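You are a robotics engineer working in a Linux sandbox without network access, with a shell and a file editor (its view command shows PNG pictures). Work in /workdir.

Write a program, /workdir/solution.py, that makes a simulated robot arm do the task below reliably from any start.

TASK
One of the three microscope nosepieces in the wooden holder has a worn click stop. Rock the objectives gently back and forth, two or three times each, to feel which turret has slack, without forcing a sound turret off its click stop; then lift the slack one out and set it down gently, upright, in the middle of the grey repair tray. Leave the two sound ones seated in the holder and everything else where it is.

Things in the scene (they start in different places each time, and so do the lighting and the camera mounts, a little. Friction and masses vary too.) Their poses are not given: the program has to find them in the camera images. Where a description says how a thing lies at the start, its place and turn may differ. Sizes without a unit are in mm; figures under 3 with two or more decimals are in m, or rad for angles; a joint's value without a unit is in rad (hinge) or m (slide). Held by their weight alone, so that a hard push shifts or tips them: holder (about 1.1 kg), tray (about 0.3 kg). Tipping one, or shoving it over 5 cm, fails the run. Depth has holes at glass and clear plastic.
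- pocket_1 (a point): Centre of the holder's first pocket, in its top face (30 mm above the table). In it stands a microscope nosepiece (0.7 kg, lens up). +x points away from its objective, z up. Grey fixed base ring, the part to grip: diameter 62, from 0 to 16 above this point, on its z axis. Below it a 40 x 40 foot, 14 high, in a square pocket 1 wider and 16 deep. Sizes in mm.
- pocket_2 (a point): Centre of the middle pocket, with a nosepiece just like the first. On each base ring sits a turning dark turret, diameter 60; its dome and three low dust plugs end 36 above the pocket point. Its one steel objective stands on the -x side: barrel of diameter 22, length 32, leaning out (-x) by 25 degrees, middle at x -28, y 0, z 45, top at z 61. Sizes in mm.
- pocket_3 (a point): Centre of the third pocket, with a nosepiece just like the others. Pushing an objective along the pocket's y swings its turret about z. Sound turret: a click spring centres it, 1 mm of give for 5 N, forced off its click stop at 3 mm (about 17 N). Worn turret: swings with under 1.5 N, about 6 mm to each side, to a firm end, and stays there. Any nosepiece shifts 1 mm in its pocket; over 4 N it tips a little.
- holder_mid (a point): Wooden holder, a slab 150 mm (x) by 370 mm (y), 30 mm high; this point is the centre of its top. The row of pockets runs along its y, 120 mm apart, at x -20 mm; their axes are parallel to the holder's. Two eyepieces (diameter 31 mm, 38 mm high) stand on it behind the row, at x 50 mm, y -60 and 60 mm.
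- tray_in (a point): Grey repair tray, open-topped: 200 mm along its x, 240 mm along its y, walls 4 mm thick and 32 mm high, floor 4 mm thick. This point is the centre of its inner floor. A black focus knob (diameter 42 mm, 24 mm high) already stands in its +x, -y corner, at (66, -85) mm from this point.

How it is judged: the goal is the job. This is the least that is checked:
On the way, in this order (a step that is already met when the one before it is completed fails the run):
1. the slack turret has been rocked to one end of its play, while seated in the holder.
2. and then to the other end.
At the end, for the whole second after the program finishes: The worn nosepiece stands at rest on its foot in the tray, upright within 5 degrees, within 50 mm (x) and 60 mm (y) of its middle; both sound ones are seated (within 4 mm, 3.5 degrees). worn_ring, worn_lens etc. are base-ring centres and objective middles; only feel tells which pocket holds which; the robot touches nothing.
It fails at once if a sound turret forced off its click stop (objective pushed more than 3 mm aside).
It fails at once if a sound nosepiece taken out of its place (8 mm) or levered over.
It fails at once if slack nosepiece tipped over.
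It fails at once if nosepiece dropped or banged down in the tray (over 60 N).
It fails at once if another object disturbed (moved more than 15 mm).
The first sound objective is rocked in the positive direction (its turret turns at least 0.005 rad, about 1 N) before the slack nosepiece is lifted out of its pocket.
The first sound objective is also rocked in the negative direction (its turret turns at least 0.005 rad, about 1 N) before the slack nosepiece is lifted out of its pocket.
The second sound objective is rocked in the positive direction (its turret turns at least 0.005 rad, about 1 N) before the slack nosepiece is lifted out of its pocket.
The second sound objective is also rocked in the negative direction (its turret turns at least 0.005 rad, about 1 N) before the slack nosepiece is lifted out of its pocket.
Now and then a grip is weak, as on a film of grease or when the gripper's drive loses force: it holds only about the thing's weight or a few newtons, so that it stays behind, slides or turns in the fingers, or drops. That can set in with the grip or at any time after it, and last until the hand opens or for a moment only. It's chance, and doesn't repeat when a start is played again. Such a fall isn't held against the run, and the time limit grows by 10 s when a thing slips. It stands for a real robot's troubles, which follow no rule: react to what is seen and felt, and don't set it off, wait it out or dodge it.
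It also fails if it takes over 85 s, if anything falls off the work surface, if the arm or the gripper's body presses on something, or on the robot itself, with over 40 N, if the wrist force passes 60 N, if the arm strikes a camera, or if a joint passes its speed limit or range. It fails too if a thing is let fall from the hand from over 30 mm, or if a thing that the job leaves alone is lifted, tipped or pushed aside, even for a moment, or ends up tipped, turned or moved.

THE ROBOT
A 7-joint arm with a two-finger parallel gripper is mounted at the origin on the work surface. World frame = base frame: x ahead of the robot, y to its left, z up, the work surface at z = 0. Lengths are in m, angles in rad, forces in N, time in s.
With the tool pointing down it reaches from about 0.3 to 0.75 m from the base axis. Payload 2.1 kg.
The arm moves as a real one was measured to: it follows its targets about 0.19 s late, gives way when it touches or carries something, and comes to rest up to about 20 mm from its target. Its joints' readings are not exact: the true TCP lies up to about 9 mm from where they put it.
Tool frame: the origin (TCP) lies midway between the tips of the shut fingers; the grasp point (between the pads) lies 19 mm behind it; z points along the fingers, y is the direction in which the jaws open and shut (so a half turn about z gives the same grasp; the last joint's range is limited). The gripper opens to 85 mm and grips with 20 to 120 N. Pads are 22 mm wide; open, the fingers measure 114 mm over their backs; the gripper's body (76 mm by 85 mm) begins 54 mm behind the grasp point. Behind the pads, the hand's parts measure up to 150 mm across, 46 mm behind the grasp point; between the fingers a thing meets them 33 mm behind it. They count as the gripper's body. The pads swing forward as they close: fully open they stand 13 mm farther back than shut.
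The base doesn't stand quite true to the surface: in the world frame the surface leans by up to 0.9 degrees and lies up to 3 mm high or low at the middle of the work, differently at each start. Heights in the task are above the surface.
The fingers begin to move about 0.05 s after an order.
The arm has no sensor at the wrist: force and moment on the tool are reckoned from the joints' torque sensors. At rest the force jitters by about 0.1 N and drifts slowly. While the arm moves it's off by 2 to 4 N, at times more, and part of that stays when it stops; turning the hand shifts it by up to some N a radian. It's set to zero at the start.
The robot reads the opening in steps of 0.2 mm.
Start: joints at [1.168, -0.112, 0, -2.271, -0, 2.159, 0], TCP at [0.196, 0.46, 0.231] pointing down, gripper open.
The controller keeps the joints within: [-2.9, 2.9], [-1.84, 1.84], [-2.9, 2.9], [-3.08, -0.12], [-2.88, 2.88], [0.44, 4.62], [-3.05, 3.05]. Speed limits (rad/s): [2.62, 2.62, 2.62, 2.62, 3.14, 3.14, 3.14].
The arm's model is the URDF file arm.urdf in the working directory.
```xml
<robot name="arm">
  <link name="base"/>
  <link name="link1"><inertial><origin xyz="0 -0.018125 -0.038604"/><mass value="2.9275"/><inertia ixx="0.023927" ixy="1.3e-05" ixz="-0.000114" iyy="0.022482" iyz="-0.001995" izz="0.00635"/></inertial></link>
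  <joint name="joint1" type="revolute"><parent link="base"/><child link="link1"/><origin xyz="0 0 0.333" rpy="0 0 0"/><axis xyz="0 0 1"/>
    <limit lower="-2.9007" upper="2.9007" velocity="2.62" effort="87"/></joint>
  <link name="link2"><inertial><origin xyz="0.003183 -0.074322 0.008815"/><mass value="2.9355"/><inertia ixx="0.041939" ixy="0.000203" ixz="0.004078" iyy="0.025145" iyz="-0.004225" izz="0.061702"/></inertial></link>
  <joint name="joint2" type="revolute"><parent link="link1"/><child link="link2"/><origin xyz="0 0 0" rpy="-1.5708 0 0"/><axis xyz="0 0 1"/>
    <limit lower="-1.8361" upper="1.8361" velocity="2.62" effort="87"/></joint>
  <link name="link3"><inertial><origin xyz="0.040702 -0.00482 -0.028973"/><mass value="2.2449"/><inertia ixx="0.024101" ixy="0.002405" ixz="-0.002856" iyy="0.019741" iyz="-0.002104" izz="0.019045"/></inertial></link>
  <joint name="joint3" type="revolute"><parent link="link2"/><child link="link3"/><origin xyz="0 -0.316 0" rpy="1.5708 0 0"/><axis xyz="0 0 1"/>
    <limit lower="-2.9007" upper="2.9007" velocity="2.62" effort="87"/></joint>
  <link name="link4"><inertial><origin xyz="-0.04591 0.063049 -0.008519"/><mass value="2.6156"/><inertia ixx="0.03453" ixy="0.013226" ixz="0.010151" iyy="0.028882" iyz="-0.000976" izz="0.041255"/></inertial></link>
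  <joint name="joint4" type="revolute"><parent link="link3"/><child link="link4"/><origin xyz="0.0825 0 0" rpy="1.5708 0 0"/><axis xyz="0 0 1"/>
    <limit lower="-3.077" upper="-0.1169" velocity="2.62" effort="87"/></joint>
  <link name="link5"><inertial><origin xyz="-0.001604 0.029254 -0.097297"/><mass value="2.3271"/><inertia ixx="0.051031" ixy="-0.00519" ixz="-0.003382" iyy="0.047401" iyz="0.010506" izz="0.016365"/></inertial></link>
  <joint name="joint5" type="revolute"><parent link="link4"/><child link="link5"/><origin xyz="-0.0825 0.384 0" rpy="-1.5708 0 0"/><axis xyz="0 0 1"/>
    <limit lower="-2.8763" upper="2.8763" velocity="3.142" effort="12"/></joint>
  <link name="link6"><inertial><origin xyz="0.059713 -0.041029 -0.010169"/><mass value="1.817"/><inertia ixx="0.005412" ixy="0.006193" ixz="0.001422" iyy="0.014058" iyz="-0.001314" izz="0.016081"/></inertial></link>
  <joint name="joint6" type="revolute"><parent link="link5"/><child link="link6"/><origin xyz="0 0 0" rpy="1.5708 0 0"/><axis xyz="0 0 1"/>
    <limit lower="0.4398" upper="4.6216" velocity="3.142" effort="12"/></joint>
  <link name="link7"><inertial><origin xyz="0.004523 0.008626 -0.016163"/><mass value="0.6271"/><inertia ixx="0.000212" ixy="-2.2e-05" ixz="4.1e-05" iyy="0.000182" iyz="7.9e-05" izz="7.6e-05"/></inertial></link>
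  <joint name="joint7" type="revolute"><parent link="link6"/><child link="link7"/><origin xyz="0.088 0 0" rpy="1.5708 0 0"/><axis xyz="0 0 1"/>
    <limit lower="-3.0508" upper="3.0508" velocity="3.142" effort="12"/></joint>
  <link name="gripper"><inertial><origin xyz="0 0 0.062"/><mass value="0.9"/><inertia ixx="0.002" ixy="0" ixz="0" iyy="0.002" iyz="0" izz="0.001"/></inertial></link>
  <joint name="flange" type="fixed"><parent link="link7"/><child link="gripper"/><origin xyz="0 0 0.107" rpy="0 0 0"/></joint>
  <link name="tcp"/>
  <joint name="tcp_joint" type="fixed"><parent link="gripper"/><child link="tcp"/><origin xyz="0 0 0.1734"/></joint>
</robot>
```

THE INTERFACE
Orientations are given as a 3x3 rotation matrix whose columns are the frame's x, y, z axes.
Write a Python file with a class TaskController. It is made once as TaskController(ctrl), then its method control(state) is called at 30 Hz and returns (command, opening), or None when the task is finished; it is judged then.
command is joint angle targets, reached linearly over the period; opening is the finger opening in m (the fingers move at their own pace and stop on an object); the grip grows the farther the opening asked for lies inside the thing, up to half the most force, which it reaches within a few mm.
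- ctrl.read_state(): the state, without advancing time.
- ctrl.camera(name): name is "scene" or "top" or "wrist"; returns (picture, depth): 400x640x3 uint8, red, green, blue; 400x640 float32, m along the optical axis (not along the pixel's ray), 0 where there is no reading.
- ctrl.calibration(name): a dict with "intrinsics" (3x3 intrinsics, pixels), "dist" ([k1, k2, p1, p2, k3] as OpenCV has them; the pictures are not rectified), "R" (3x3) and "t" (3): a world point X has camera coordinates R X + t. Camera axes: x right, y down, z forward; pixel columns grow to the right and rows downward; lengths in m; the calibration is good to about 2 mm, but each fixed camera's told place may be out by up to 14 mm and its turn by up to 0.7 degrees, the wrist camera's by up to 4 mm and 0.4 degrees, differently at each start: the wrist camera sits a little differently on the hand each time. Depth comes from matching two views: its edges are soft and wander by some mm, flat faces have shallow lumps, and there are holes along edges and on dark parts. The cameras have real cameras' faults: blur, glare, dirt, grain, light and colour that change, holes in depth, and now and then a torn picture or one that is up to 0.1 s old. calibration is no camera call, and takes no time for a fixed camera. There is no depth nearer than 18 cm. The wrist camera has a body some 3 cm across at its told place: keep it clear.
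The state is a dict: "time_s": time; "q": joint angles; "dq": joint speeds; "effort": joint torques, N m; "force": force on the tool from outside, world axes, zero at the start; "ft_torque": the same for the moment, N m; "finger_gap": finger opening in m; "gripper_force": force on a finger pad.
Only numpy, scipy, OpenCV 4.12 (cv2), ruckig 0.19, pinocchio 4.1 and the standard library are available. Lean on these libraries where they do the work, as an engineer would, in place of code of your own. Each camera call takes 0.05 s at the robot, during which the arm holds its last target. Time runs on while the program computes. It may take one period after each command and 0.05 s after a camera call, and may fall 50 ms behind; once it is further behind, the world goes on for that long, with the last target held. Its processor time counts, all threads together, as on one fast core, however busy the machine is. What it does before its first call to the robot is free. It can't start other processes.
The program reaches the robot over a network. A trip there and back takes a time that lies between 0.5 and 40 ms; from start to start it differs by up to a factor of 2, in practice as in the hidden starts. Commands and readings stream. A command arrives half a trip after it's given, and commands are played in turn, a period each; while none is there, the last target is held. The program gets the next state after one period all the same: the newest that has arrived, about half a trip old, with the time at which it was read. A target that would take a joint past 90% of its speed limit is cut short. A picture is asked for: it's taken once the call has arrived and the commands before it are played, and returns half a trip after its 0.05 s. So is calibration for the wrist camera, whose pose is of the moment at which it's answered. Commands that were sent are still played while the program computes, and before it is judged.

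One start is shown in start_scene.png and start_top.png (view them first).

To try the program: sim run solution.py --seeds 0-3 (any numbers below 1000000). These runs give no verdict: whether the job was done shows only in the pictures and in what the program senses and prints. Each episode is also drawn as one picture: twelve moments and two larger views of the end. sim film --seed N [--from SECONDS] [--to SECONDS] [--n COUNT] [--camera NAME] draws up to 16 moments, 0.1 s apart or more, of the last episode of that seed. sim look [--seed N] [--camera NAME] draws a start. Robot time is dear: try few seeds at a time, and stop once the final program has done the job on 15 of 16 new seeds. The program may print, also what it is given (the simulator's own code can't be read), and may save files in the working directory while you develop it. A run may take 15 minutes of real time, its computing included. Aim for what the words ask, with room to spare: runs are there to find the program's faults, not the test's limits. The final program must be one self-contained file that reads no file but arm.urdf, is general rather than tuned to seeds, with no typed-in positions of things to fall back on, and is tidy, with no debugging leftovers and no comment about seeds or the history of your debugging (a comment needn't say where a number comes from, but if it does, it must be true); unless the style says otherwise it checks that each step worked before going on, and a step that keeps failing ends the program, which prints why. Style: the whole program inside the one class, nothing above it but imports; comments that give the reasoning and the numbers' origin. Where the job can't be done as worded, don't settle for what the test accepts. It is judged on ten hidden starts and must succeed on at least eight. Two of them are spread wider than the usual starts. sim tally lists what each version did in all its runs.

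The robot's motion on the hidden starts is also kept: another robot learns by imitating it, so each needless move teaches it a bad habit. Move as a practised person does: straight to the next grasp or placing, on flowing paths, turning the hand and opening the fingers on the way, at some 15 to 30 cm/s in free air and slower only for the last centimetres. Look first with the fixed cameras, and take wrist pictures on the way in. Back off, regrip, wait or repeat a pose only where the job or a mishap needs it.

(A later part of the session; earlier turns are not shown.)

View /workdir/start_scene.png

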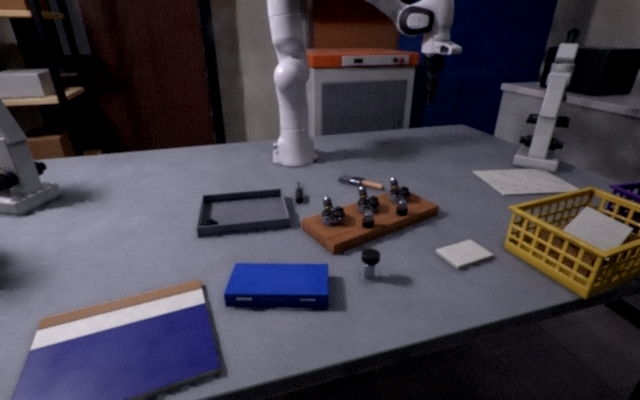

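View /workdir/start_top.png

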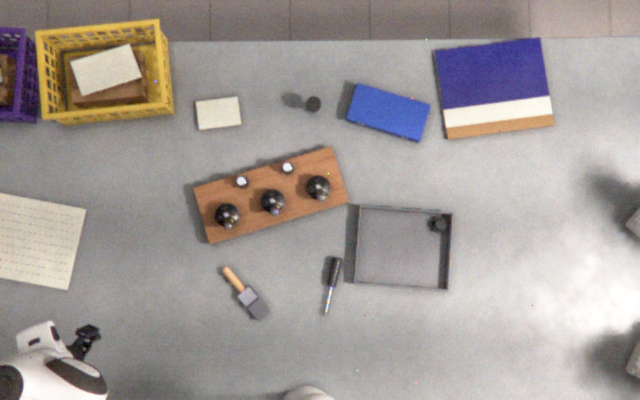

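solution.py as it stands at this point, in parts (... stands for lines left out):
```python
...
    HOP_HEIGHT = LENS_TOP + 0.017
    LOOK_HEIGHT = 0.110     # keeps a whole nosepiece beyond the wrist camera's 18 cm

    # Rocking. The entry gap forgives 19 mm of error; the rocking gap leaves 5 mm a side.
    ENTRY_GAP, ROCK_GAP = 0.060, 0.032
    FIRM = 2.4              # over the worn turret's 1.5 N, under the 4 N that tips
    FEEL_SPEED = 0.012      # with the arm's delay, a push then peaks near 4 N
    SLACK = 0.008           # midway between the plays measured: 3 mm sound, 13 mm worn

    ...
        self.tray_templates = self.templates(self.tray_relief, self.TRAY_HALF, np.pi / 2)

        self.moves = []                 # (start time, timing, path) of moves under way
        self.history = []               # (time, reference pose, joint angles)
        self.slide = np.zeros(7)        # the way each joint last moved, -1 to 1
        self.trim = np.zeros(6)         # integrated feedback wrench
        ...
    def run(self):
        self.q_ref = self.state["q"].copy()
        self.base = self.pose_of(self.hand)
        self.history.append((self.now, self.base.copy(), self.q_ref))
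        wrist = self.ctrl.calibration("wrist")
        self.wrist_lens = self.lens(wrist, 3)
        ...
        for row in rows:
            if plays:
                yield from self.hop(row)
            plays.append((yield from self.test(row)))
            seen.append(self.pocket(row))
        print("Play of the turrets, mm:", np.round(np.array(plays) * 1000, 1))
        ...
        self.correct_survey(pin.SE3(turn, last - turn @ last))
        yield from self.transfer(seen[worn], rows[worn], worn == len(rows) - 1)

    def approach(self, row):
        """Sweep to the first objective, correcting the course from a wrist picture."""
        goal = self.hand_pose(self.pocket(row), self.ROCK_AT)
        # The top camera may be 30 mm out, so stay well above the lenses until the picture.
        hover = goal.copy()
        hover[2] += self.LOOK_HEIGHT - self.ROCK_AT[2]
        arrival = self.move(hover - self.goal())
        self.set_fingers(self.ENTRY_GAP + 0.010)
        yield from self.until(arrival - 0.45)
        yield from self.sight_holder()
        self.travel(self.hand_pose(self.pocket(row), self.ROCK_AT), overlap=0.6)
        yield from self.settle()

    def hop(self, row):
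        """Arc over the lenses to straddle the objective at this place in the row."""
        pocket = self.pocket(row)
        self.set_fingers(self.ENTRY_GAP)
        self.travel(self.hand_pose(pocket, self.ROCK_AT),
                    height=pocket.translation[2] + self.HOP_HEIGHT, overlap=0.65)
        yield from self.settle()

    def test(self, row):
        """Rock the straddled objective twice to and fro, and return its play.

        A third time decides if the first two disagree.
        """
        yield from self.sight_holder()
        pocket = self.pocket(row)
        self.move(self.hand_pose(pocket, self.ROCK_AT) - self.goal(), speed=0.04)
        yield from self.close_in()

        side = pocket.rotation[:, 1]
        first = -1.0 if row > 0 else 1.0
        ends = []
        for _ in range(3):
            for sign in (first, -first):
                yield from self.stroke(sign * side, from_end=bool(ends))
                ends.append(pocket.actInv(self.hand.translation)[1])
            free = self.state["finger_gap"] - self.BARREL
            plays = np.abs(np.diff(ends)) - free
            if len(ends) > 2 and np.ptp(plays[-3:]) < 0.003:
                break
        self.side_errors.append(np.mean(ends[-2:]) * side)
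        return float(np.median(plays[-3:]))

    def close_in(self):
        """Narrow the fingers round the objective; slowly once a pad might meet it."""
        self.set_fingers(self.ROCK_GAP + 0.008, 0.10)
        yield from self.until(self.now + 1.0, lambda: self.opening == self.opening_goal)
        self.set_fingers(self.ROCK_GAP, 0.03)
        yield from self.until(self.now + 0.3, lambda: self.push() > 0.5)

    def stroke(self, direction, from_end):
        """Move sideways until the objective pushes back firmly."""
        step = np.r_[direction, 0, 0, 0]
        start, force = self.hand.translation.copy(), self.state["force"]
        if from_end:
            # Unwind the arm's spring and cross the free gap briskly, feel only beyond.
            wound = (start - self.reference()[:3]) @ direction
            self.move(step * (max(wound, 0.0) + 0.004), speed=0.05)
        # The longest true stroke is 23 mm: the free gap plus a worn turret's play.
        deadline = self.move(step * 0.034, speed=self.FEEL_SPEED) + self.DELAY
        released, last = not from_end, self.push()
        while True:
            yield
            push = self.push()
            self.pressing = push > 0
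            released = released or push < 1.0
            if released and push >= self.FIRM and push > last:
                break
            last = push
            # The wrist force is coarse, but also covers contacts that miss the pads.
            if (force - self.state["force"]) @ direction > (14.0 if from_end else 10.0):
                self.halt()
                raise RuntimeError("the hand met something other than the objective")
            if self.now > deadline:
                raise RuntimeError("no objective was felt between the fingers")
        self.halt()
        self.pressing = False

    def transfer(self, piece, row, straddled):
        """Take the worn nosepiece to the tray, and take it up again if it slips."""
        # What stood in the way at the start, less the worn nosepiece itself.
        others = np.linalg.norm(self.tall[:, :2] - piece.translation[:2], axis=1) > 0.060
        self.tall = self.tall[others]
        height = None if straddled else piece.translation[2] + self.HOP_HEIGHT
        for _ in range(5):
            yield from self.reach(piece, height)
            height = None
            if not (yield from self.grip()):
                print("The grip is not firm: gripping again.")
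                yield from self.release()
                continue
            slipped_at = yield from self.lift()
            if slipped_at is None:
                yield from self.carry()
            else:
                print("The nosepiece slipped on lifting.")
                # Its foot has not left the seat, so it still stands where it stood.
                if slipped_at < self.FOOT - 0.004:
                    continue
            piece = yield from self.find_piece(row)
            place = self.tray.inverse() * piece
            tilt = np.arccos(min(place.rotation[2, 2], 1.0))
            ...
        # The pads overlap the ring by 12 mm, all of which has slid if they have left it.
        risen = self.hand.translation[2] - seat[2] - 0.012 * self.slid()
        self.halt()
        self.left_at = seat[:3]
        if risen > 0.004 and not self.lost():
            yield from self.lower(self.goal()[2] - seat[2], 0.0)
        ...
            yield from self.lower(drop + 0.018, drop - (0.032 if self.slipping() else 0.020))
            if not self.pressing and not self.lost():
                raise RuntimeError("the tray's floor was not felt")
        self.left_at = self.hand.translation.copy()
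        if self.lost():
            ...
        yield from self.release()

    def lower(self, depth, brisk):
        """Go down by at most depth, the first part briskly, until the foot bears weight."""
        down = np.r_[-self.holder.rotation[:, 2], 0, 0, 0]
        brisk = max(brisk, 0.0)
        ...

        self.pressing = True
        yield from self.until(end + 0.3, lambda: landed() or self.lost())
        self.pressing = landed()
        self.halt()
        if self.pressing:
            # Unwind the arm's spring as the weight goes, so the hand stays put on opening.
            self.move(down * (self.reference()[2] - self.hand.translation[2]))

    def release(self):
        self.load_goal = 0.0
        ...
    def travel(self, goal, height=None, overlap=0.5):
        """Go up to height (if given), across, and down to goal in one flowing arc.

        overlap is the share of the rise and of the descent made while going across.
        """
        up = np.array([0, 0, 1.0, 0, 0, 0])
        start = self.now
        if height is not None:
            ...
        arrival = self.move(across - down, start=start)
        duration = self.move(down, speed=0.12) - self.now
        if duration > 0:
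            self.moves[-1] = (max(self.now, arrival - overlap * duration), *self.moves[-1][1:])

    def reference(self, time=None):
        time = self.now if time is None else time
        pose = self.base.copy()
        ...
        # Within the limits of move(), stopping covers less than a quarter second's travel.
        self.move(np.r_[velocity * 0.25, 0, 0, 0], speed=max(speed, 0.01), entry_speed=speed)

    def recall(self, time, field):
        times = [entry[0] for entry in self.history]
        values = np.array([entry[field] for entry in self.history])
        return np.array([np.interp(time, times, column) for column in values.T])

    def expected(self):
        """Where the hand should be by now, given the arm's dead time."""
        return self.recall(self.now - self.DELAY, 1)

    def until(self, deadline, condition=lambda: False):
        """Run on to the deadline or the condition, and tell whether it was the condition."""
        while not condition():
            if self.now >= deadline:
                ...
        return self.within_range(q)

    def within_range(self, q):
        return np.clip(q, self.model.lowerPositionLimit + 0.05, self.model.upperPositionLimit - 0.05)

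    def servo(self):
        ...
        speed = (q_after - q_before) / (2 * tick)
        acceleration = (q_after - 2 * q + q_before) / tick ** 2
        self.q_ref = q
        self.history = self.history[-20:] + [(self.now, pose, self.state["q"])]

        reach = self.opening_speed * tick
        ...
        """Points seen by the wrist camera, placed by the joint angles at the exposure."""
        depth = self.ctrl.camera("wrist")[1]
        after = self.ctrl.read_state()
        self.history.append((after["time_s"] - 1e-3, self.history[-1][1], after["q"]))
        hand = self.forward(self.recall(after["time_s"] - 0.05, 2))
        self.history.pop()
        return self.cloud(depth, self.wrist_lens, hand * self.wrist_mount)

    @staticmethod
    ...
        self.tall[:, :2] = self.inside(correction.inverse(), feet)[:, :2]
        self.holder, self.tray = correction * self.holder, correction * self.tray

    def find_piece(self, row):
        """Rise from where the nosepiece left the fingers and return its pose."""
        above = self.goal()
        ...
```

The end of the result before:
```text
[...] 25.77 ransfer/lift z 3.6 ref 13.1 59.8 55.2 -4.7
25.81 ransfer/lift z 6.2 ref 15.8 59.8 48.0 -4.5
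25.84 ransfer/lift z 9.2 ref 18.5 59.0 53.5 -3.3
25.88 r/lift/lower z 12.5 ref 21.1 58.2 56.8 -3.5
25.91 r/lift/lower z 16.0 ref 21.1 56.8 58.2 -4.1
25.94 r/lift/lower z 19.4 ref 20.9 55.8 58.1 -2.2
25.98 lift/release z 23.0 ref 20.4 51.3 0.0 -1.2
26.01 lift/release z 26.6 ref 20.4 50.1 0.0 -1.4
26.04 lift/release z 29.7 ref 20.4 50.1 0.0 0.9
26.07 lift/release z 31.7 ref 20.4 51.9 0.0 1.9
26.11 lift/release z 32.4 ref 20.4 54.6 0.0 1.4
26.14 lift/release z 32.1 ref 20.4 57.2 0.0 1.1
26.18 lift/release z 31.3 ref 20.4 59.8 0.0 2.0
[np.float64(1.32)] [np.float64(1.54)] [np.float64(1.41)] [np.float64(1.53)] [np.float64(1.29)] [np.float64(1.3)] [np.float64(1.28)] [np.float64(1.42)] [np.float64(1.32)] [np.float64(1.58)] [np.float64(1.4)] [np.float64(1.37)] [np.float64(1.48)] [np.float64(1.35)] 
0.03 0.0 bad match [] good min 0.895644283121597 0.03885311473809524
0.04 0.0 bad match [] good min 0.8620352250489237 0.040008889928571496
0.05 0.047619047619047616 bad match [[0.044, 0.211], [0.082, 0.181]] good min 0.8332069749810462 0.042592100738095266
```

```bash
cd /workdir; python3 - <<'E'
s=open('solution.py').read()
def R(a,b):
    global s
    assert s.count(a)==1,a
    s=s.replace(a,b)
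def between(a,b,new):
    global s
    i=s.index(a);j=s.index(b,i); s=s[:i]+new+s[j:]
between('''    def approach''','''    def transfer''','''    def approach(self, row):
        """Sweep to the first objective, correcting the course from a wrist picture.

        The top camera may be 30 mm out, so the hand stays well above the lenses until
        that picture. A stale one is out by 25 mm at this speed, so the fingers stay wide.
        """
        hover = self.hand_pose(self.pocket(row), self.ROCK_AT)
        hover[2] += self.LOOK_HEIGHT - self.ROCK_AT[2]
        arrival = self.move(hover - self.goal())
        yield from self.until(arrival - 0.45)
        yield from self.sight_holder()
        self.travel(self.hand_pose(self.pocket(row), self.ROCK_AT), overlap=0.6)
        yield from self.settle()

    def hop(self, row):
        """Arc over the lenses to straddle the objective at this place in the row."""
        pocket = self.pocket(row)
        self.set_fingers(self.HOP_GAP)
        above = self.travel(self.hand_pose(pocket, self.ROCK_AT),
                            height=pocket.translation[2] + self.HOP_HEIGHT, overlap=0.65)
        yield from self.until(above)
        self.set_fingers(self.NEAR_GAP)
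        yield from self.settle()

    def test(self, row):
        """Rock the straddled objective twice to and fro, and return its play.

        It is rocked a third time if the strokes disagree by 3 mm or more.
        """
        yield from self.sight_holder()
        pocket = self.pocket(row)
        arrival = self.move(self.hand_pose(pocket, self.ROCK_AT) - self.goal(), speed=0.08)
        yield from self.until(arrival - 0.4)
        yield from self.close_in()

        side = pocket.rotation[:, 1]
        # The last stroke of each round leads towards the next pocket.
        first = -np.sign(self.onward)
        ends = []
        for _ in range(3):
            for sign in (first, -first):
                yield from self.stroke(sign * side, from_end=bool(ends))
                ends.append(pocket.actInv(self.hand.translation)[1])
            if len(ends) > 2 and np.ptp(np.abs(np.diff(ends))) < 0.003:
                break
        # A stroke can end too early but not too late, so the outermost ends count.
        self.side_errors.append((max(ends) + min(ends)) / 2 * side)
        return np.ptp(ends) - (self.state["finger_gap"] - self.BARREL)

    def close_in(self):
        """Narrow the fingers round the objective; slowly once a pad might meet it."""
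        self.set_fingers(self.NEAR_GAP)
        yield from self.until(self.now + 1.0, lambda: self.opening == self.NEAR_GAP)
        self.set_fingers(self.ROCK_GAP, 0.03)
        if (yield from self.until(self.now + 0.35, lambda: self.push() > 0.5)):
            self.set_fingers(self.state["finger_gap"])

    def stroke(self, direction, from_end):
        """Move sideways until the objective pushes back firmly."""
        step = np.r_[direction, 0, 0, 0]
        force = self.state["force"]
        if from_end:
            # Unwind the arm's spring and start across the free gap briskly.
            wound = (self.hand.translation - self.reference()[:3]) @ direction
            self.move(step * (max(wound, 0.0) + 0.004), speed=0.05)
        # Room for the free gap and a worn turret's play, 24 mm, and for the arm's give.
        deadline = self.move(step * 0.036, speed=self.FEEL_SPEED) + self.DELAY
        released, push = not from_end, self.push()
        while True:
            yield
            last, push = push, self.push()
            self.pressing = push > 0
            # Until the trailing pad has let go, a firm push is still the last stroke's.
            released = released or push < 1.0
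            if push > last and push >= (self.FIRM if released else 2.5 * self.FIRM):
                break
            # The wrist force covers contacts that miss the pads. It is up to 4 N out,
            # and from an end it starts some 4 N the other way.
            if (force - self.state["force"]) @ direction > (14.0 if from_end else 10.0):
                raise RuntimeError("the hand met something other than the objective")
            if self.now > deadline:
                raise RuntimeError("no objective was felt between the fingers")
        self.halt()
        self.pressing = False

''')
R('''        # The last stroke of each round leads towards the next pocket.
        first = -np.sign(self.onward)
''','')
R("for sign in (first, -first):","for sign in (-onward, onward):")
R("def test(self, row):","def test(self, row, onward):")
R('''        It is rocked a third time if the strokes disagree by 3 mm or more.
''','''        It is rocked a third time if the strokes disagree by 3 mm or more. The last
        stroke goes onward (+1 or -1 along the row), towards the next pocket.
''')
R("self.test(row)))","self.test(row, np.sign(rows[-1]))))")
R('''    # Rocking. The entry gap forgives 19 mm of error; the rocking gap leaves 5 mm a side.
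    ENTRY_GAP, ROCK_GAP = 0.060, 0.032
''','''    # Finger gaps that leave 19, 10 and 5 mm on each side of the barrel.
    HOP_GAP, NEAR_GAP, ROCK_GAP = 0.060, 0.042, 0.032
''')
R("a push then peaks near 4 N","pushes then peak at 3 to 4 N")
R('''            self.moves[-1] = (max(self.now, arrival - overlap * duration), *self.moves[-1][1:])
''','''            self.moves[-1] = (max(self.now, arrival - overlap * duration), *self.moves[-1][1:])
        return arrival
''')
R('''made while going across.
''','''made while going across.
        Returns the time at which the hand is above the goal.
''')
between('''        for _ in range(5):
            yield from self.reach''','''            piece = yield from self.find_piece''','''        for _ in range(5):
            yield from self.reach(piece, height)
            height = None
            if not (yield from self.grip()):
                print("The grip is not firm: gripping again.")
                yield from self.release()
                continue
            route, clearance = self.plan_route()
            seat = self.goal()[:3]
            if (yield from self.lift(clearance)):
                left_at = yield from self.carry(route)
            elif (yield from self.put_back(seat)):
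                left_at = seat
            else:
                continue
''')
R("self.find_piece(row)","self.find_piece(left_at, row)")
R("def find_piece(self, row)","def find_piece(self, left_at, row)")
between('''    def lift''','''    def lower''','''    def lift(self, clearance):
        """Draw the foot straight up; False if the grip slips before it is out of its seat."""
        seat = self.goal()[:3]
        rise = max(clearance + self.FOOT + self.GRIP_AT[2] - self.elevation(seat), 0.025)
        self.load_goal, self.pressing = self.WEIGHT, False
        top = self.move(np.r_[self.holder.rotation[:, 2] * rise, 0, 0, 0], speed=0.08 + rise / 2)
        # The carry blends into the last few mm of the rise.
        yield from self.until(top - 0.2, lambda: self.slipping()
                              or self.hand.translation[2] - seat[2] > self.FOOT + 0.008)
        if self.slipping():
            return False
        yield from self.until(top - 0.2, self.lost)
        return True

    def put_back(self, seat):
        """After a slip on lifting, let go at the seat; tell whether the nosepiece had risen."""
        print("The nosepiece slipped on lifting.")
        # The pads overlap the ring by 12 mm, all of which has slid if they have left it.
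        risen = self.hand.translation[2] - seat[2] - 0.012 * self.slid() > 0.004
        self.halt()
        if risen or not self.slid():
            # The arm's overshoot must have passed, or it would feel like a landing.
            if not (yield from self.until(self.now + 0.4, self.lost)):
                risen = True
                yield from self.lower(self.goal()[2] - seat[2], 0.0)
        yield from self.release()
        return risen

    def carry(self, route):
        """Carry the nosepiece to the tray's middle and set it down; return where it was left."""
        goal = self.hand_pose(self.tray, self.GRIP_AT + [0, 0, self.FOOT], yaw=self.goal()[5])
        path = np.outer(np.linspace(0, 1, len(route)), goal - self.goal())
        path[:, :2] = route - route[0]
        path[:, 2] = self.table_z(route) - self.table_z(route[0])
        # 0.35 s before the end the hand is 30 mm from it, well inside the tray's walls.
        inside_walls = self.move(path, speed=0.22) - 0.35
        sag = 0.018
        if (yield from self.until(inside_walls, self.slid)) and not self.lost():
            # Held by its turret it hangs lower, and must still clear the wall.
            self.move(np.array([0, 0, sag, 0, 0, 0]))
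        if not (yield from self.until(inside_walls, self.lost)):
            # The floor is felt for over 20 mm on either side of where it should be met.
            drop = self.goal()[2] - goal[2]
            landed = yield from self.lower(drop + 0.020, drop - 0.020 - sag * self.slipping())
            if not landed and not self.lost():
                raise RuntimeError("the tray's floor was not felt")
        left_at = self.hand.translation.copy()
        if self.lost():
            print("The nosepiece slipped out of the fingers.")
            self.brake()
        yield from self.release()
        return left_at

''')
R('''        self.pressing = landed()
        self.halt()
        if self.pressing:
            # Unwind the arm's spring as the weight goes, so the hand stays put on opening.
            self.move(down * (self.reference()[2] - self.hand.translation[2]))
''','''        if self.lost() or not landed():
            return False
        # Unwind the arm's spring as the weight goes, so the hand stays put on opening.
        self.halt()
        self.move(down * (self.reference()[2] - self.hand.translation[2]))
        return True
''')
R('''        """Go down by at most depth, the first part briskly, until the foot bears weight."""''','''        """Go down by at most depth, the first part briskly; True once the foot bears weight."""''')
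s=s.replace("self.left_at","left_at")
R('''        return np.clip(q, self.model.lowerPositionLimit + 0.05, self.model.upperPositionLimit - 0.05)''','''        margin = 0.035
        return np.clip(q, self.model.lowerPositionLimit + margin,
                       self.model.upperPositionLimit - margin)''')
R('''        self.history.append((after["time_s"] - 1e-3, self.history[-1][1], after["q"]))
        hand = self.forward(self.recall(after["time_s"] - 0.05, 2))
        self.history.pop()
''','''        # The picture is taken at the start of the call's 0.05 s.
        share = min(0.05 / max(after["time_s"] - self.now, 0.05), 1.0)
        hand = self.forward(after["q"] + share * (self.state["q"] - after["q"]))
''')
R("min(0.05 / max(after[\"time_s\"] - self.now, 0.05), 1.0)","0.05 / max(after[\"time_s\"] - self.now, 0.05)")
between('''    def recall''','''    def until''','''    def expected(self):
        """Where the hand should be by now, given the arm's dead time."""
        times, poses = zip(*self.history)
        return np.array([np.interp(self.now - self.DELAY, times, axis) for axis in zip(*poses)])

''')
R('''[(self.now, pose, self.state["q"])]''','''[(self.now, pose)]''')
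R('''(self.now, self.base.copy(), self.q_ref)''','''(self.now, self.base)''')
R("# (time, reference pose, joint angles)","# recent (time, reference pose)")
open('solution.py','w').write(s)
E
cat solution.py; awk 'length>100' solution.py
```

```text
import cv2
import numpy as np
import pinocchio as pin
import ruckig
from scipy.interpolate import CubicSpline
from scipy.optimize import least_squares
from scipy.spatial import cKDTree
from scipy.special import expit


class TaskController:
    """Feels which nosepiece has a slack turret and moves that one to the tray.

    The top camera finds holder and tray, and the wrist camera refines the holder's pose
    on the way in. The fingers straddle each objective and rock it until a pad feels a
    firm end on either side; the travel between the two ends is the turret's play.

    The job is a generator that yields once per control period. It lays overlapping
    moves on a reference pose, which servo() makes the arm follow. A pose is a 6-vector:
    TCP position, and the rotation vector that turns a downward-pointing hand.
    Units are m, rad, N and s.
    """

    # Geometry, from the task's description.
    HOLDER_HALF = (0.075, 0.185)
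    HOLDER_HEIGHT = 0.030
    POCKET_X, POCKET_PITCH = -0.020, 0.120
    TRAY_HALF = (0.100, 0.120)
    TRAY_FLOOR, TRAY_WALL = 0.004, 0.032
    RING, FOOT, BARREL, LENS_TOP = 0.062, 0.014, 0.022, 0.061
    LEAN = np.radians(25)
    WEIGHT = 0.7 * 9.81
    OPEN = 0.085
    DOWN = np.diag([1.0, -1.0, -1.0])

    # TCP places in a nosepiece's frame. Rocking: pads beside the barrel's middle, tips
    # just above the plugs. Gripping: at the ring's width the pads stand 6 mm back, so
    # the tips are 4 mm above the ring's lower edge and the palm 10 mm above the lens.
    ROCK_AT = np.array([-0.030, 0.0, 0.040])
    GRIP_AT = np.array([0.0, 0.0, -0.002])
    HOP_HEIGHT = LENS_TOP + 0.017
    LOOK_HEIGHT = 0.110     # keeps a whole nosepiece beyond the wrist camera's 18 cm

    # Finger gaps that leave 19, 10 and 5 mm on each side of the barrel.
    HOP_GAP, NEAR_GAP, ROCK_GAP = 0.060, 0.042, 0.032
    FIRM = 2.4              # over the worn turret's 1.5 N, under the 4 N that tips
    FEEL_SPEED = 0.012      # with the arm's delay, pushes then peak at 3 to 4 N
    SLACK = 0.008           # midway between the plays measured: 3 mm sound, 13 mm worn

    # The arm, fitted to recorded motion: a spring-damper in the joints plus one at the
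    # flange, dry friction, an uncompensated weight at the hand, and a dead time.
    JOINT_K = np.array([40.0, 30, 50, 25, 35, 25, 10])
    JOINT_D = np.array([4.0, 6, 5, 5, 3, 2, 1])
    FLANGE_K = np.repeat([400.0, 15.0], 3)
    FLANGE_D = np.repeat([37.0, 2.0], 3)
    FRICTION = np.array([0.8, 1.15, 1.05, 0.7, 0.7, 0.7, 0.32])
    HAND_WEIGHT = 2.5
    ROTOR_INERTIA = 0.08
    DELAY = 0.13
    # Feedback stays softer than the arm's own spring, so the delay can't make it ring.
    GAIN_P = np.repeat([160.0, 7.0], 3)
    GAIN_I = np.repeat([400.0, 14.0], 3)
    TRIM_LIMIT = np.repeat([6.0, 0.6], 3)

    # Height map of the table within the arm's reach.
    CELL = 0.005
    MAP_CORNER = np.array([0.15, -0.65])
    MAP_SHAPE = (150, 260)

    def __init__(self, ctrl):
        cv2.setNumThreads(1)
        self.ctrl = ctrl
        self.model = pin.buildModelFromUrdf("arm.urdf")
        self.data = self.model.createData()
        self.tcp_id = self.model.getFrameId("tcp")
        self.flange_id = self.model.getFrameId("gripper")
        self.holder_templates = self.templates(self.holder_relief, self.HOLDER_HALF, np.pi)
        self.tray_templates = self.templates(self.tray_relief, self.TRAY_HALF, np.pi / 2)

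        self.moves = []                 # (start time, timing, path) of moves under way
        self.history = []               # recent (time, reference pose)
        self.slide = np.zeros(7)        # the way each joint last moved, -1 to 1
        self.trim = np.zeros(6)         # integrated feedback wrench
        self.pressing = False           # contact is wanted: don't integrate against it
        self.load = self.load_goal = 0.0
        self.opening = self.opening_goal = self.OPEN
        self.opening_speed = 0.15
        self.side_errors = []           # felt minus seen place of the objectives
        self.job = self.run()

    def control(self, state):
        self.state, self.now = state, state["time_s"]
        self.hand = self.forward(state["q"])
        try:
            next(self.job)
        except StopIteration:
            return None
        except RuntimeError as reason:
            print(f"Stopped: {reason}")
            return None
        return self.servo(), self.opening

    # ------------------------------------------------------------------ the job

    def run(self):
        self.q_ref = self.state["q"].copy()
        self.base = self.pose_of(self.hand)
        self.history.append((self.now, self.base))
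        wrist = self.ctrl.calibration("wrist")
        self.wrist_lens = self.lens(wrist, 3)
        self.wrist_mount = self.hand.inverse() * pin.SE3(wrist["R"], wrist["t"]).inverse()
        self.survey()
        yield

        # Work along the row from the end nearest to the hand.
        rows = [-self.POCKET_PITCH, 0.0, self.POCKET_PITCH]
        if self.holder.actInv(self.hand.translation)[1] > 0:
            rows.reverse()
        yield from self.approach(rows[0])
        plays, seen = [], []
        for row in rows:
            if plays:
                yield from self.hop(row)
            plays.append((yield from self.test(row, np.sign(rows[-1]))))
            seen.append(self.pocket(row))
        print("Play of the turrets, mm:", np.round(np.array(plays) * 1000, 1))
        if sum(play > self.SLACK for play in plays) != 1:
            raise RuntimeError("the feel does not single out one slack turret")
        worn = int(np.argmax(plays))

        # The joint readings err by about 2 mm more from one pocket to the next. Turn the
        # survey to the row as the hand found it, so that the tray is placed likewise.
        last = seen[-1].translation
        turn = pin.Quaternion.FromTwoVectors(self.pocket(rows[0]).translation - last,
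                                             seen[0].translation - last).matrix()
        self.correct_survey(pin.SE3(turn, last - turn @ last))
        yield from self.transfer(seen[worn], rows[worn], worn == len(rows) - 1)

    def approach(self, row):
        """Sweep to the first objective, correcting the course from a wrist picture.

        The top camera may be 30 mm out, so the hand stays well above the lenses until
        that picture. A stale one is out by 25 mm at this speed, so the fingers stay wide.
        """
        hover = self.hand_pose(self.pocket(row), self.ROCK_AT)
        hover[2] += self.LOOK_HEIGHT - self.ROCK_AT[2]
        arrival = self.move(hover - self.goal())
        yield from self.until(arrival - 0.45)
        yield from self.sight_holder()
        self.travel(self.hand_pose(self.pocket(row), self.ROCK_AT), overlap=0.6)
        yield from self.settle()

    def hop(self, row):
        """Arc over the lenses to straddle the objective at this place in the row."""
        pocket = self.pocket(row)
        self.set_fingers(self.HOP_GAP)
        above = self.travel(self.hand_pose(pocket, self.ROCK_AT),
                            height=pocket.translation[2] + self.HOP_HEIGHT, overlap=0.65)
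        yield from self.until(above)
        self.set_fingers(self.NEAR_GAP)
        yield from self.settle()

    def test(self, row, onward):
        """Rock the straddled objective twice to and fro, and return its play.

        It is rocked a third time if the strokes disagree by 3 mm or more. The last
        stroke goes onward (+1 or -1 along the row), towards the next pocket.
        """
        yield from self.sight_holder()
        pocket = self.pocket(row)
        arrival = self.move(self.hand_pose(pocket, self.ROCK_AT) - self.goal(), speed=0.08)
        yield from self.until(arrival - 0.4)
        yield from self.close_in()

        side = pocket.rotation[:, 1]
        ends = []
        for _ in range(3):
            for sign in (-onward, onward):
                yield from self.stroke(sign * side, from_end=bool(ends))
                ends.append(pocket.actInv(self.hand.translation)[1])
            if len(ends) > 2 and np.ptp(np.abs(np.diff(ends))) < 0.003:
                break
        # A stroke can end too early but not too late, so the outermost ends count.
        self.side_errors.append((max(ends) + min(ends)) / 2 * side)
        return np.ptp(ends) - (self.state["finger_gap"] - self.BARREL)

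    def close_in(self):
        """Narrow the fingers round the objective; slowly once a pad might meet it."""
        self.set_fingers(self.NEAR_GAP)
        yield from self.until(self.now + 1.0, lambda: self.opening == self.NEAR_GAP)
        self.set_fingers(self.ROCK_GAP, 0.03)
        if (yield from self.until(self.now + 0.35, lambda: self.push() > 0.5)):
            self.set_fingers(self.state["finger_gap"])

    def stroke(self, direction, from_end):
        """Move sideways until the objective pushes back firmly."""
        step = np.r_[direction, 0, 0, 0]
        force = self.state["force"]
        if from_end:
            # Unwind the arm's spring and start across the free gap briskly.
            wound = (self.hand.translation - self.reference()[:3]) @ direction
            self.move(step * (max(wound, 0.0) + 0.004), speed=0.05)
        # Room for the free gap and a worn turret's play, 24 mm, and for the arm's give.
        deadline = self.move(step * 0.036, speed=self.FEEL_SPEED) + self.DELAY
        released, push = not from_end, self.push()
        while True:
            yield
            last, push = push, self.push()
            self.pressing = push > 0
            # Until the trailing pad has let go, a firm push is still the last stroke's.
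            released = released or push < 1.0
            if push > last and push >= (self.FIRM if released else 2.5 * self.FIRM):
                break
            # The wrist force covers contacts that miss the pads. It is up to 4 N out,
            # and from an end it starts some 4 N the other way.
            if (force - self.state["force"]) @ direction > (14.0 if from_end else 10.0):
                raise RuntimeError("the hand met something other than the objective")
            if self.now > deadline:
                raise RuntimeError("no objective was felt between the fingers")
        self.halt()
        self.pressing = False

    def transfer(self, piece, row, straddled):
        """Take the worn nosepiece to the tray, and take it up again if it slips."""
        # What stood in the way at the start, less the worn nosepiece itself.
        others = np.linalg.norm(self.tall[:, :2] - piece.translation[:2], axis=1) > 0.060
        self.tall = self.tall[others]
        height = None if straddled else piece.translation[2] + self.HOP_HEIGHT
        for _ in range(5):
            yield from self.reach(piece, height)
            height = None
            if not (yield from self.grip()):
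                print("The grip is not firm: gripping again.")
                yield from self.release()
                continue
            route, clearance = self.plan_route()
            seat = self.goal()[:3]
            if (yield from self.lift(clearance)):
                left_at = yield from self.carry(route)
            elif (yield from self.put_back(seat)):
                left_at = seat
            else:
                continue
            piece = yield from self.find_piece(left_at, row)
            place = self.tray.inverse() * piece
            tilt = np.arccos(min(place.rotation[2, 2], 1.0))
            miss = np.linalg.norm(place.translation[:2])
            # The fit is good to some 3 degrees, but on a flat floor nothing leans a little.
            upright = tilt < np.radians(10)
            if upright and miss < 0.025:
                print(f"The worn nosepiece stands in the tray, {miss * 1000:.0f} mm from its middle.")
                return
            if tilt > np.radians(40):
                raise RuntimeError("the nosepiece has fallen over and can't be gripped from above")
            if upright:
                yaw = np.arctan2(piece.rotation[1, 0], piece.rotation[0, 0])
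                piece.rotation = self.turned_to(self.holder, yaw)
            print("The nosepiece is not in its place: taking it up again.")
        raise RuntimeError("the nosepiece keeps slipping from the fingers")

    def reach(self, piece, height):
        """Bring the open fingers down round the base ring."""
        self.set_fingers(self.OPEN)
        self.travel(self.hand_pose(piece, self.GRIP_AT), height=height, overlap=0.45)
        yield from self.settle()

    def grip(self):
        """Close on the ring and tell whether it is held firmly."""
        self.pressing = True
        self.set_fingers(self.RING - 0.012, 0.06)
        yield from self.until(self.now + 1.2, lambda: self.state["gripper_force"] > 45)
        yield from self.until(self.now + 0.1)
        self.held_gap = self.state["finger_gap"]
        self.held_force = self.state["gripper_force"]
        # Measured: at full force the fingers read 2.4 mm less than the ring's width.
        return abs(self.held_gap - (self.RING - 0.002)) < 0.003 and self.held_force > 30

    def slid(self):
        """The pads have left the ring for the turret, which is 2 mm thinner."""
        return self.state["finger_gap"] < self.held_gap - 0.0012

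    def slipping(self):
        return self.slid() or self.state["gripper_force"] < 0.4 * self.held_force

    def lost(self):
        return self.state["finger_gap"] < self.RING - 0.008

    def lift(self, clearance):
        """Draw the foot straight up; False if the grip slips before it is out of its seat."""
        seat = self.goal()[:3]
        rise = max(clearance + self.FOOT + self.GRIP_AT[2] - self.elevation(seat), 0.025)
        self.load_goal, self.pressing = self.WEIGHT, False
        top = self.move(np.r_[self.holder.rotation[:, 2] * rise, 0, 0, 0], speed=0.08 + rise / 2)
        # The carry blends into the last few mm of the rise.
        yield from self.until(top - 0.2, lambda: self.slipping()
                              or self.hand.translation[2] - seat[2] > self.FOOT + 0.008)
        if self.slipping():
            return False
        yield from self.until(top - 0.2, self.lost)
        return True

    def put_back(self, seat):
        """After a slip on lifting, let go at the seat; tell whether the nosepiece had risen."""
        print("The nosepiece slipped on lifting.")
        # The pads overlap the ring by 12 mm, all of which has slid if they have left it.
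        risen = self.hand.translation[2] - seat[2] - 0.012 * self.slid() > 0.004
        self.halt()
        if risen or not self.slid():
            # The arm's overshoot must have passed, or it would feel like a landing.
            if not (yield from self.until(self.now + 0.4, self.lost)):
                risen = True
                yield from self.lower(self.goal()[2] - seat[2], 0.0)
        yield from self.release()
        return risen

    def carry(self, route):
        """Carry the nosepiece to the tray's middle and set it down; return where it was left."""
< truncated lines 318-546 >
...dom = q.copy(), np.array([1, 1, 0.05, 1, 1, 1, 1])
        for _ in range(3):
            error = self.pose_error(pose, self.forward(q))
            jacobian = self.jacobian(q, self.tcp_id)
            weighted = freedom[:, None] * jacobian.T
            q += weighted @ np.linalg.solve(jacobian @ weighted + 1e-5 * np.eye(6), error)
        return self.within_range(q)

    def within_range(self, q):
        margin = 0.035
        return np.clip(q, self.model.lowerPositionLimit + margin,
                       self.model.upperPositionLimit - margin)

    def servo(self):
        """Joint targets that stretch the arm's spring by just the torque the motion needs."""
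        if all(self.now > start + timing.duration for start, timing, _ in self.moves):
            self.halt()
        tick = 1 / 30
        before, pose, after = (self.reference(self.now + k * tick) for k in (-1, 0, 1))
        q = self.inverse(pose, self.q_ref)
        q_before, q_after = self.inverse(before, q), self.inverse(after, q)
        speed = (q_after - q_before) / (2 * tick)
        acceleration = (q_after - 2 * q + q_before) / tick ** 2
        self.q_ref = q
        self.history = self.history[-20:] + [(self.now, pose)]

        reach = self.opening_speed * tick
        self.opening = float(np.clip(self.opening_goal, self.opening - reach, self.opening + reach))
        self.load += np.clip(self.load_goal - self.load, -30 * tick, 30 * tick)
        # Friction turns round within 1 mrad of a joint's reversal.
        self.slide = np.clip(self.slide + speed * tick / 0.0005, -1, 1)

        error = self.pose_error(self.expected(), self.hand)
        if not self.pressing:
            self.trim = np.clip(self.trim + self.GAIN_I * error * tick,
                                -self.TRIM_LIMIT, self.TRIM_LIMIT)
        wrench = self.GAIN_P * error + self.trim
        wrench[2] += self.HAND_WEIGHT + self.load

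        flange = self.jacobian(q, self.flange_id)
        stiffness = np.diag(self.JOINT_K) + flange.T @ (self.FLANGE_K[:, None] * flange)
        damping = np.diag(self.JOINT_D) + flange.T @ (self.FLANGE_D[:, None] * flange)
        # Only most of the friction is made up for: all of it would let the joints creep.
        inertia = pin.crba(self.model, self.data, q) + self.ROTOR_INERTIA * np.eye(7)
        torque = (inertia @ acceleration + damping @ speed + 0.9 * self.FRICTION * self.slide
                  + self.jacobian(q, self.tcp_id).T @ wrench)
        return self.within_range(q + np.linalg.solve(stiffness, torque))

    # ------------------------------------------------------------------ top camera

    @staticmethod
    def lens(calibration, stride):
        """The stride, and the ray at unit depth of every stride-th pixel."""
        pixels = np.dstack(np.meshgrid(np.arange(0.0, 640, stride), np.arange(0.0, 400, stride)))
        rays = cv2.undistortPoints(pixels.reshape(-1, 1, 2),
                                   calibration["intrinsics"], calibration["dist"])
        return stride, np.c_[rays[:, 0], np.ones(len(rays))]

    @staticmethod
    def cloud(depth, lens, camera):
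        stride, rays = lens
        depth = depth[::stride, ::stride].ravel()
        points = rays[depth > 0] * depth[depth > 0, None]
        return points @ camera.rotation.T + camera.translation

    def holder_relief(self, x, y):
        """Heights of the laden holder, with edges as soft as the top camera's."""
        def within(margin):
            return expit(margin / 0.0035)
        beside = self.beside_pocket(y)
        return (self.HOLDER_HEIGHT * within(self.HOLDER_HALF[0] - abs(x))
                * within(self.HOLDER_HALF[1] - abs(y))
                + 0.032 * within(self.RING / 2 - np.hypot(x - self.POCKET_X, beside))
                + 0.020 * within(self.BARREL / 2 - np.hypot(x - self.POCKET_X + 0.032, beside))
                + 0.030 * within(0.0155 - np.hypot(x - 0.050, abs(y) - 0.060)))

    def tray_relief(self, x, y):
        """Heights of the tray; blurred, its thin walls show at half their height."""
        wall = np.maximum(abs(x) - self.TRAY_HALF[0], abs(y) - self.TRAY_HALF[1]) + 0.002
        return (self.TRAY_FLOOR * expit(-wall / 0.0035)
                + self.TRAY_WALL / 2 * np.exp(-(wall / 0.007) ** 2))

    def beside_pocket(self, y):
        return y - np.clip(np.round(y / self.POCKET_PITCH), -1, 1) * self.POCKET_PITCH

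    @staticmethod
    def planar(place, xy):
        cos, sin = np.cos(place[2]), np.sin(place[2])
        x, y = xy[..., 0] - place[0], xy[..., 1] - place[1]
        return x * cos + y * sin, y * cos - x * sin

    def templates(self, relief, half, span):
        """Zero-mean height patterns, 6 degrees apart, scaled so a perfect match scores 1."""
        half = np.add(half, 0.015)
        radius = int(np.hypot(*half) / self.CELL)
        grid = np.dstack(np.mgrid[-radius:radius + 1, -radius:radius + 1]) * self.CELL
        patterns = []
        for yaw in np.arange(-span, span, np.radians(6)):
            x, y = self.planar((0, 0, yaw), grid)
            window, heights = (abs(x) < half[0]) & (abs(y) < half[1]), relief(x, y)
            pattern = window * (heights - heights[window].mean())
            patterns.append((yaw, (pattern / (pattern ** 2).sum()).astype(np.float32)))
        return patterns

    def locate(self, heights, cells, templates, relief, half):
        """Place (x, y, yaw) of a relief in the height map, and its correlation there."""
        best = (-np.inf, None)
        padded = np.pad(heights, len(templates[0][1]) // 2)
        for yaw, pattern in templates:
            scores = cv2.matchTemplate(padded, pattern, cv2.TM_CCORR)
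            if scores.max() > best[0]:
                best = (scores.max(), np.r_[cells.reshape(-1, 2)[scores.argmax()], yaw])
        x, y = self.planar(best[1], cells)
        near = (abs(x) < half[0] + 0.015) & (abs(y) < half[1] + 0.015)
        xy, seen = cells[near], heights[near]
        fit = least_squares(lambda place: relief(*self.planar(place, xy)) - seen, best[1],
                            loss="soft_l1", f_scale=0.005, max_nfev=8)
        return fit.x, np.corrcoef(fit.fun + seen, seen)[0, 1]

    def height_map(self, points):
        """Mean height above the table in each cell, and the table's plane."""
        index = np.floor((points[:, :2] - self.MAP_CORNER) / self.CELL).astype(int)
        on_map = np.all((index >= 0) & (index < self.MAP_SHAPE), axis=1)
        points, index = points[on_map], np.ravel_multi_index(index[on_map].T, self.MAP_SHAPE)
        design = np.c_[points[:, :2], np.ones(len(points))]
        plane = np.array([0, 0, np.median(points[:, 2])])
        for band in (0.020, 0.010, 0.006):
            flat = np.flatnonzero(abs(points[:, 2] - design @ plane) < band)[::7]
            plane = np.linalg.lstsq(design[flat], points[flat, 2], rcond=None)[0]
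        size = np.prod(self.MAP_SHAPE)
        sums = np.bincount(index, np.maximum(points[:, 2] - design @ plane, -0.01), size)
        heights = sums / np.maximum(np.bincount(index, minlength=size), 1)
        return heights.reshape(self.MAP_SHAPE).astype(np.float32), plane

    def survey(self):
        """Find the holder, the tray and all that stands tall, with the top camera."""
        calibration = self.ctrl.calibration("top")
        lens = self.lens(calibration, 1)
        camera = pin.SE3(calibration["R"], calibration["t"]).inverse()
        cells = self.MAP_CORNER + (np.dstack(np.indices(self.MAP_SHAPE)) + 0.5) * self.CELL
        for _ in range(4):
            heights, plane = self.height_map(self.cloud(self.ctrl.camera("top")[1], lens, camera))
            # Heights are capped so that tall clutter can't outscore the true shape.
            holder, holder_match = self.locate(np.minimum(heights, 0.065), cells,
                                               self.holder_templates, self.holder_relief,
                                               self.HOLDER_HALF)
            x, y = self.planar(holder, cells)
            off_holder = (abs(x) > self.HOLDER_HALF[0] + 0.01) | (abs(y) > self.HOLDER_HALF[1] + 0.01)
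            tray, tray_match = self.locate(np.minimum(heights, 0.020) * off_holder, cells,
                                           self.tray_templates, self.tray_relief, self.TRAY_HALF)
            if holder_match > 0.8 and tray_match > 0.5:
                break
        else:
            raise RuntimeError("the top camera does not show the holder and the tray")

        def frame(place, height):
            origin = np.r_[place[:2], plane @ [*place[:2], 1] + height]
            return pin.SE3(pin.rpy.rotate("z", place[2]), origin)

        self.holder = frame(holder, self.HOLDER_HEIGHT)
        self.tray = frame(tray, self.TRAY_FLOOR)
        tall = cv2.medianBlur(heights, 3) > self.TRAY_WALL + 0.012
        self.tall = np.c_[cells[tall], heights[tall]]

    # ------------------------------------------------------------------ wrist camera

    def wrist_cloud(self):
        """Points seen by the wrist camera, placed by the joint angles at the exposure."""
        depth = self.ctrl.camera("wrist")[1]
        after = self.ctrl.read_state()
        # The picture is taken at the start of the call's 0.05 s.
        share = 0.05 / max(after["time_s"] - self.now, 0.05)
        hand = self.forward(after["q"] + share * (self.state["q"] - after["q"]))
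        return self.cloud(depth, self.wrist_lens, hand * self.wrist_mount)

    @staticmethod
    def corner(a, b):
        """Signed distance to the meet of two solids whose faces are at right angles."""
        return np.minimum(np.maximum(a, b), 0) + np.hypot(np.maximum(a, 0), np.maximum(b, 0))

    def piece_distance(self, x, y, z):
        """Signed distance to a nosepiece; cone and plugs as measured in wrist pictures."""
        cos, sin = np.cos(self.LEAN), np.sin(self.LEAN)

        def leaning(out, aside, top, radius):
            along = (out - top[0]) * sin + (z - top[1]) * cos
            off = np.hypot((out - top[0]) * cos - (z - top[1]) * sin, aside)
            return self.corner(off - radius, abs(along + 0.018) - 0.018)

        r = np.hypot(x, y)
        cone = np.maximum((z - 0.0335) * cos + (r - 0.012) * sin, z - 0.034)
        body = np.maximum(self.corner(r - self.RING / 2, -z), cone)
        plugs = np.maximum(leaning(np.maximum(x, abs(y)), np.minimum(abs(x), abs(y)),
                                   (0.022, 0.034), 0.010), 0.02 - z)
        return np.minimum(np.minimum(body, plugs), leaning(-x, y, (0.033, 0.0555), 0.0105))

    def holder_distance(self, points, empty_row=None):
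        """Signed distance to the table and the laden holder, in the holder's frame."""
        x, y, z = points.T
        slab = self.corner(np.maximum(abs(x) - self.HOLDER_HALF[0], abs(y) - self.HOLDER_HALF[1]), z)
        eyepieces = self.corner(np.hypot(x - 0.050, abs(y) - 0.060) - 0.0155, z - 0.038)
        pieces = self.piece_distance(x - self.POCKET_X, self.beside_pocket(y), z)
        if empty_row is not None:
            pieces[abs(y - empty_row) < self.POCKET_PITCH / 2] = 1.0
        return np.minimum.reduce([slab, eyepieces, pieces, z + self.HOLDER_HEIGHT])

    def register(self, distance, frame, points, scales, count):
        """Move a frame until about count of the points lie on its solid's surface."""
        points = self.inside(frame, points[::max(len(points) // count, 1)])
        shift = np.zeros(6)
        for scale in scales:
            fit = least_squares(lambda s: distance((points - s[:3]) @ pin.exp3(s[3:])), shift,
                                loss="cauchy", f_scale=scale, x_scale=np.repeat([0.01, 0.08], 3),
                                ftol=1e-3, max_nfev=10)
            shift = fit.x
        return frame * pin.SE3(pin.exp3(shift[3:]), shift[:3]), np.mean(abs(fit.fun) < 0.002)

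    def sight_holder(self):
        """Refine the holder's pose from a wrist picture; the rest of the survey follows it."""
        for _ in range(4):
            points = self.wrist_cloud()
            x, y, _ = self.inside(self.holder, points).T
            near = (abs(x) < self.HOLDER_HALF[0] + 0.03) & (abs(y) < self.HOLDER_HALF[1] + 0.03)
            match = 0.0
            if near.sum() > 500:
                holder, match = self.register(self.holder_distance, self.holder, points[near],
                                              (0.010, 0.002), 1000)
            yield
            if match > 0.8:
                break
        else:
            raise RuntimeError("the wrist camera does not show the holder")
        self.correct_survey(holder * self.holder.inverse())

    def correct_survey(self, correction):
        feet = np.c_[self.tall[:, :2], self.table_z(self.tall[:, :2])]
        self.tall[:, :2] = self.inside(correction.inverse(), feet)[:, :2]
        self.holder, self.tray = correction * self.holder, correction * self.tray

    def find_piece(self, left_at, row):
        """Rise from where the nosepiece left the fingers and return its pose."""
        above = self.goal()
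        above[:2] = left_at[:2]
        above[2] = max(above[2], self.table_z(above[:2]) + self.FOOT) + self.LOOK_HEIGHT
        self.move(above - self.goal(), speed=0.2)
        yield from self.settle()
        for _ in range(4):
            points = self.wrist_cloud()
            points = points[np.linalg.norm(points[:, :2] - left_at[:2], axis=1) < 0.13]
            # Most points lie on a floor, whose height may be some mm off the survey's.
            local = self.inside(self.holder, points)
            local[:, 2] -= np.median(self.holder_distance(local, row))
            piece, match = self.fit_piece(points[self.holder_distance(local, row) > 0.007])
            yield
            if match > 0.6:
                return piece
        raise RuntimeError("the nosepiece can't be seen standing where it left the fingers")

    def fit_piece(self, points):
        """Pose of a nosepiece among points that the holder doesn't explain."""
        high = points[self.elevation(points) > self.TRAY_WALL + 0.005]
        if len(high) < 30:
            return None, 0.0
        middle = np.median(high, axis=0)
        points = points[np.linalg.norm(points[:, :2] - middle[:2], axis=1) < 0.050]
        top = np.percentile(points[:, 2], 98)
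        back = middle - points[points[:, 2] > top - 0.012].mean(axis=0)
        guess = pin.SE3(pin.rpy.rotate("z", np.arctan2(back[1], back[0])),
                        np.r_[middle[:2], top - 0.058])
        return self.register(lambda p: self.piece_distance(*p.T), guess, points,
                             (0.006, 0.0015), 500)
                print(f"The worn nosepiece stands in the tray, {miss * 1000:.0f} mm from its middle.")
            off_holder = (abs(x) > self.HOLDER_HALF[0] + 0.01) | (abs(y) > self.HOLDER_HALF[1] + 0.01)
        slab = self.corner(np.maximum(abs(x) - self.HOLDER_HALF[0], abs(y) - self.HOLDER_HALF[1]), z)
```

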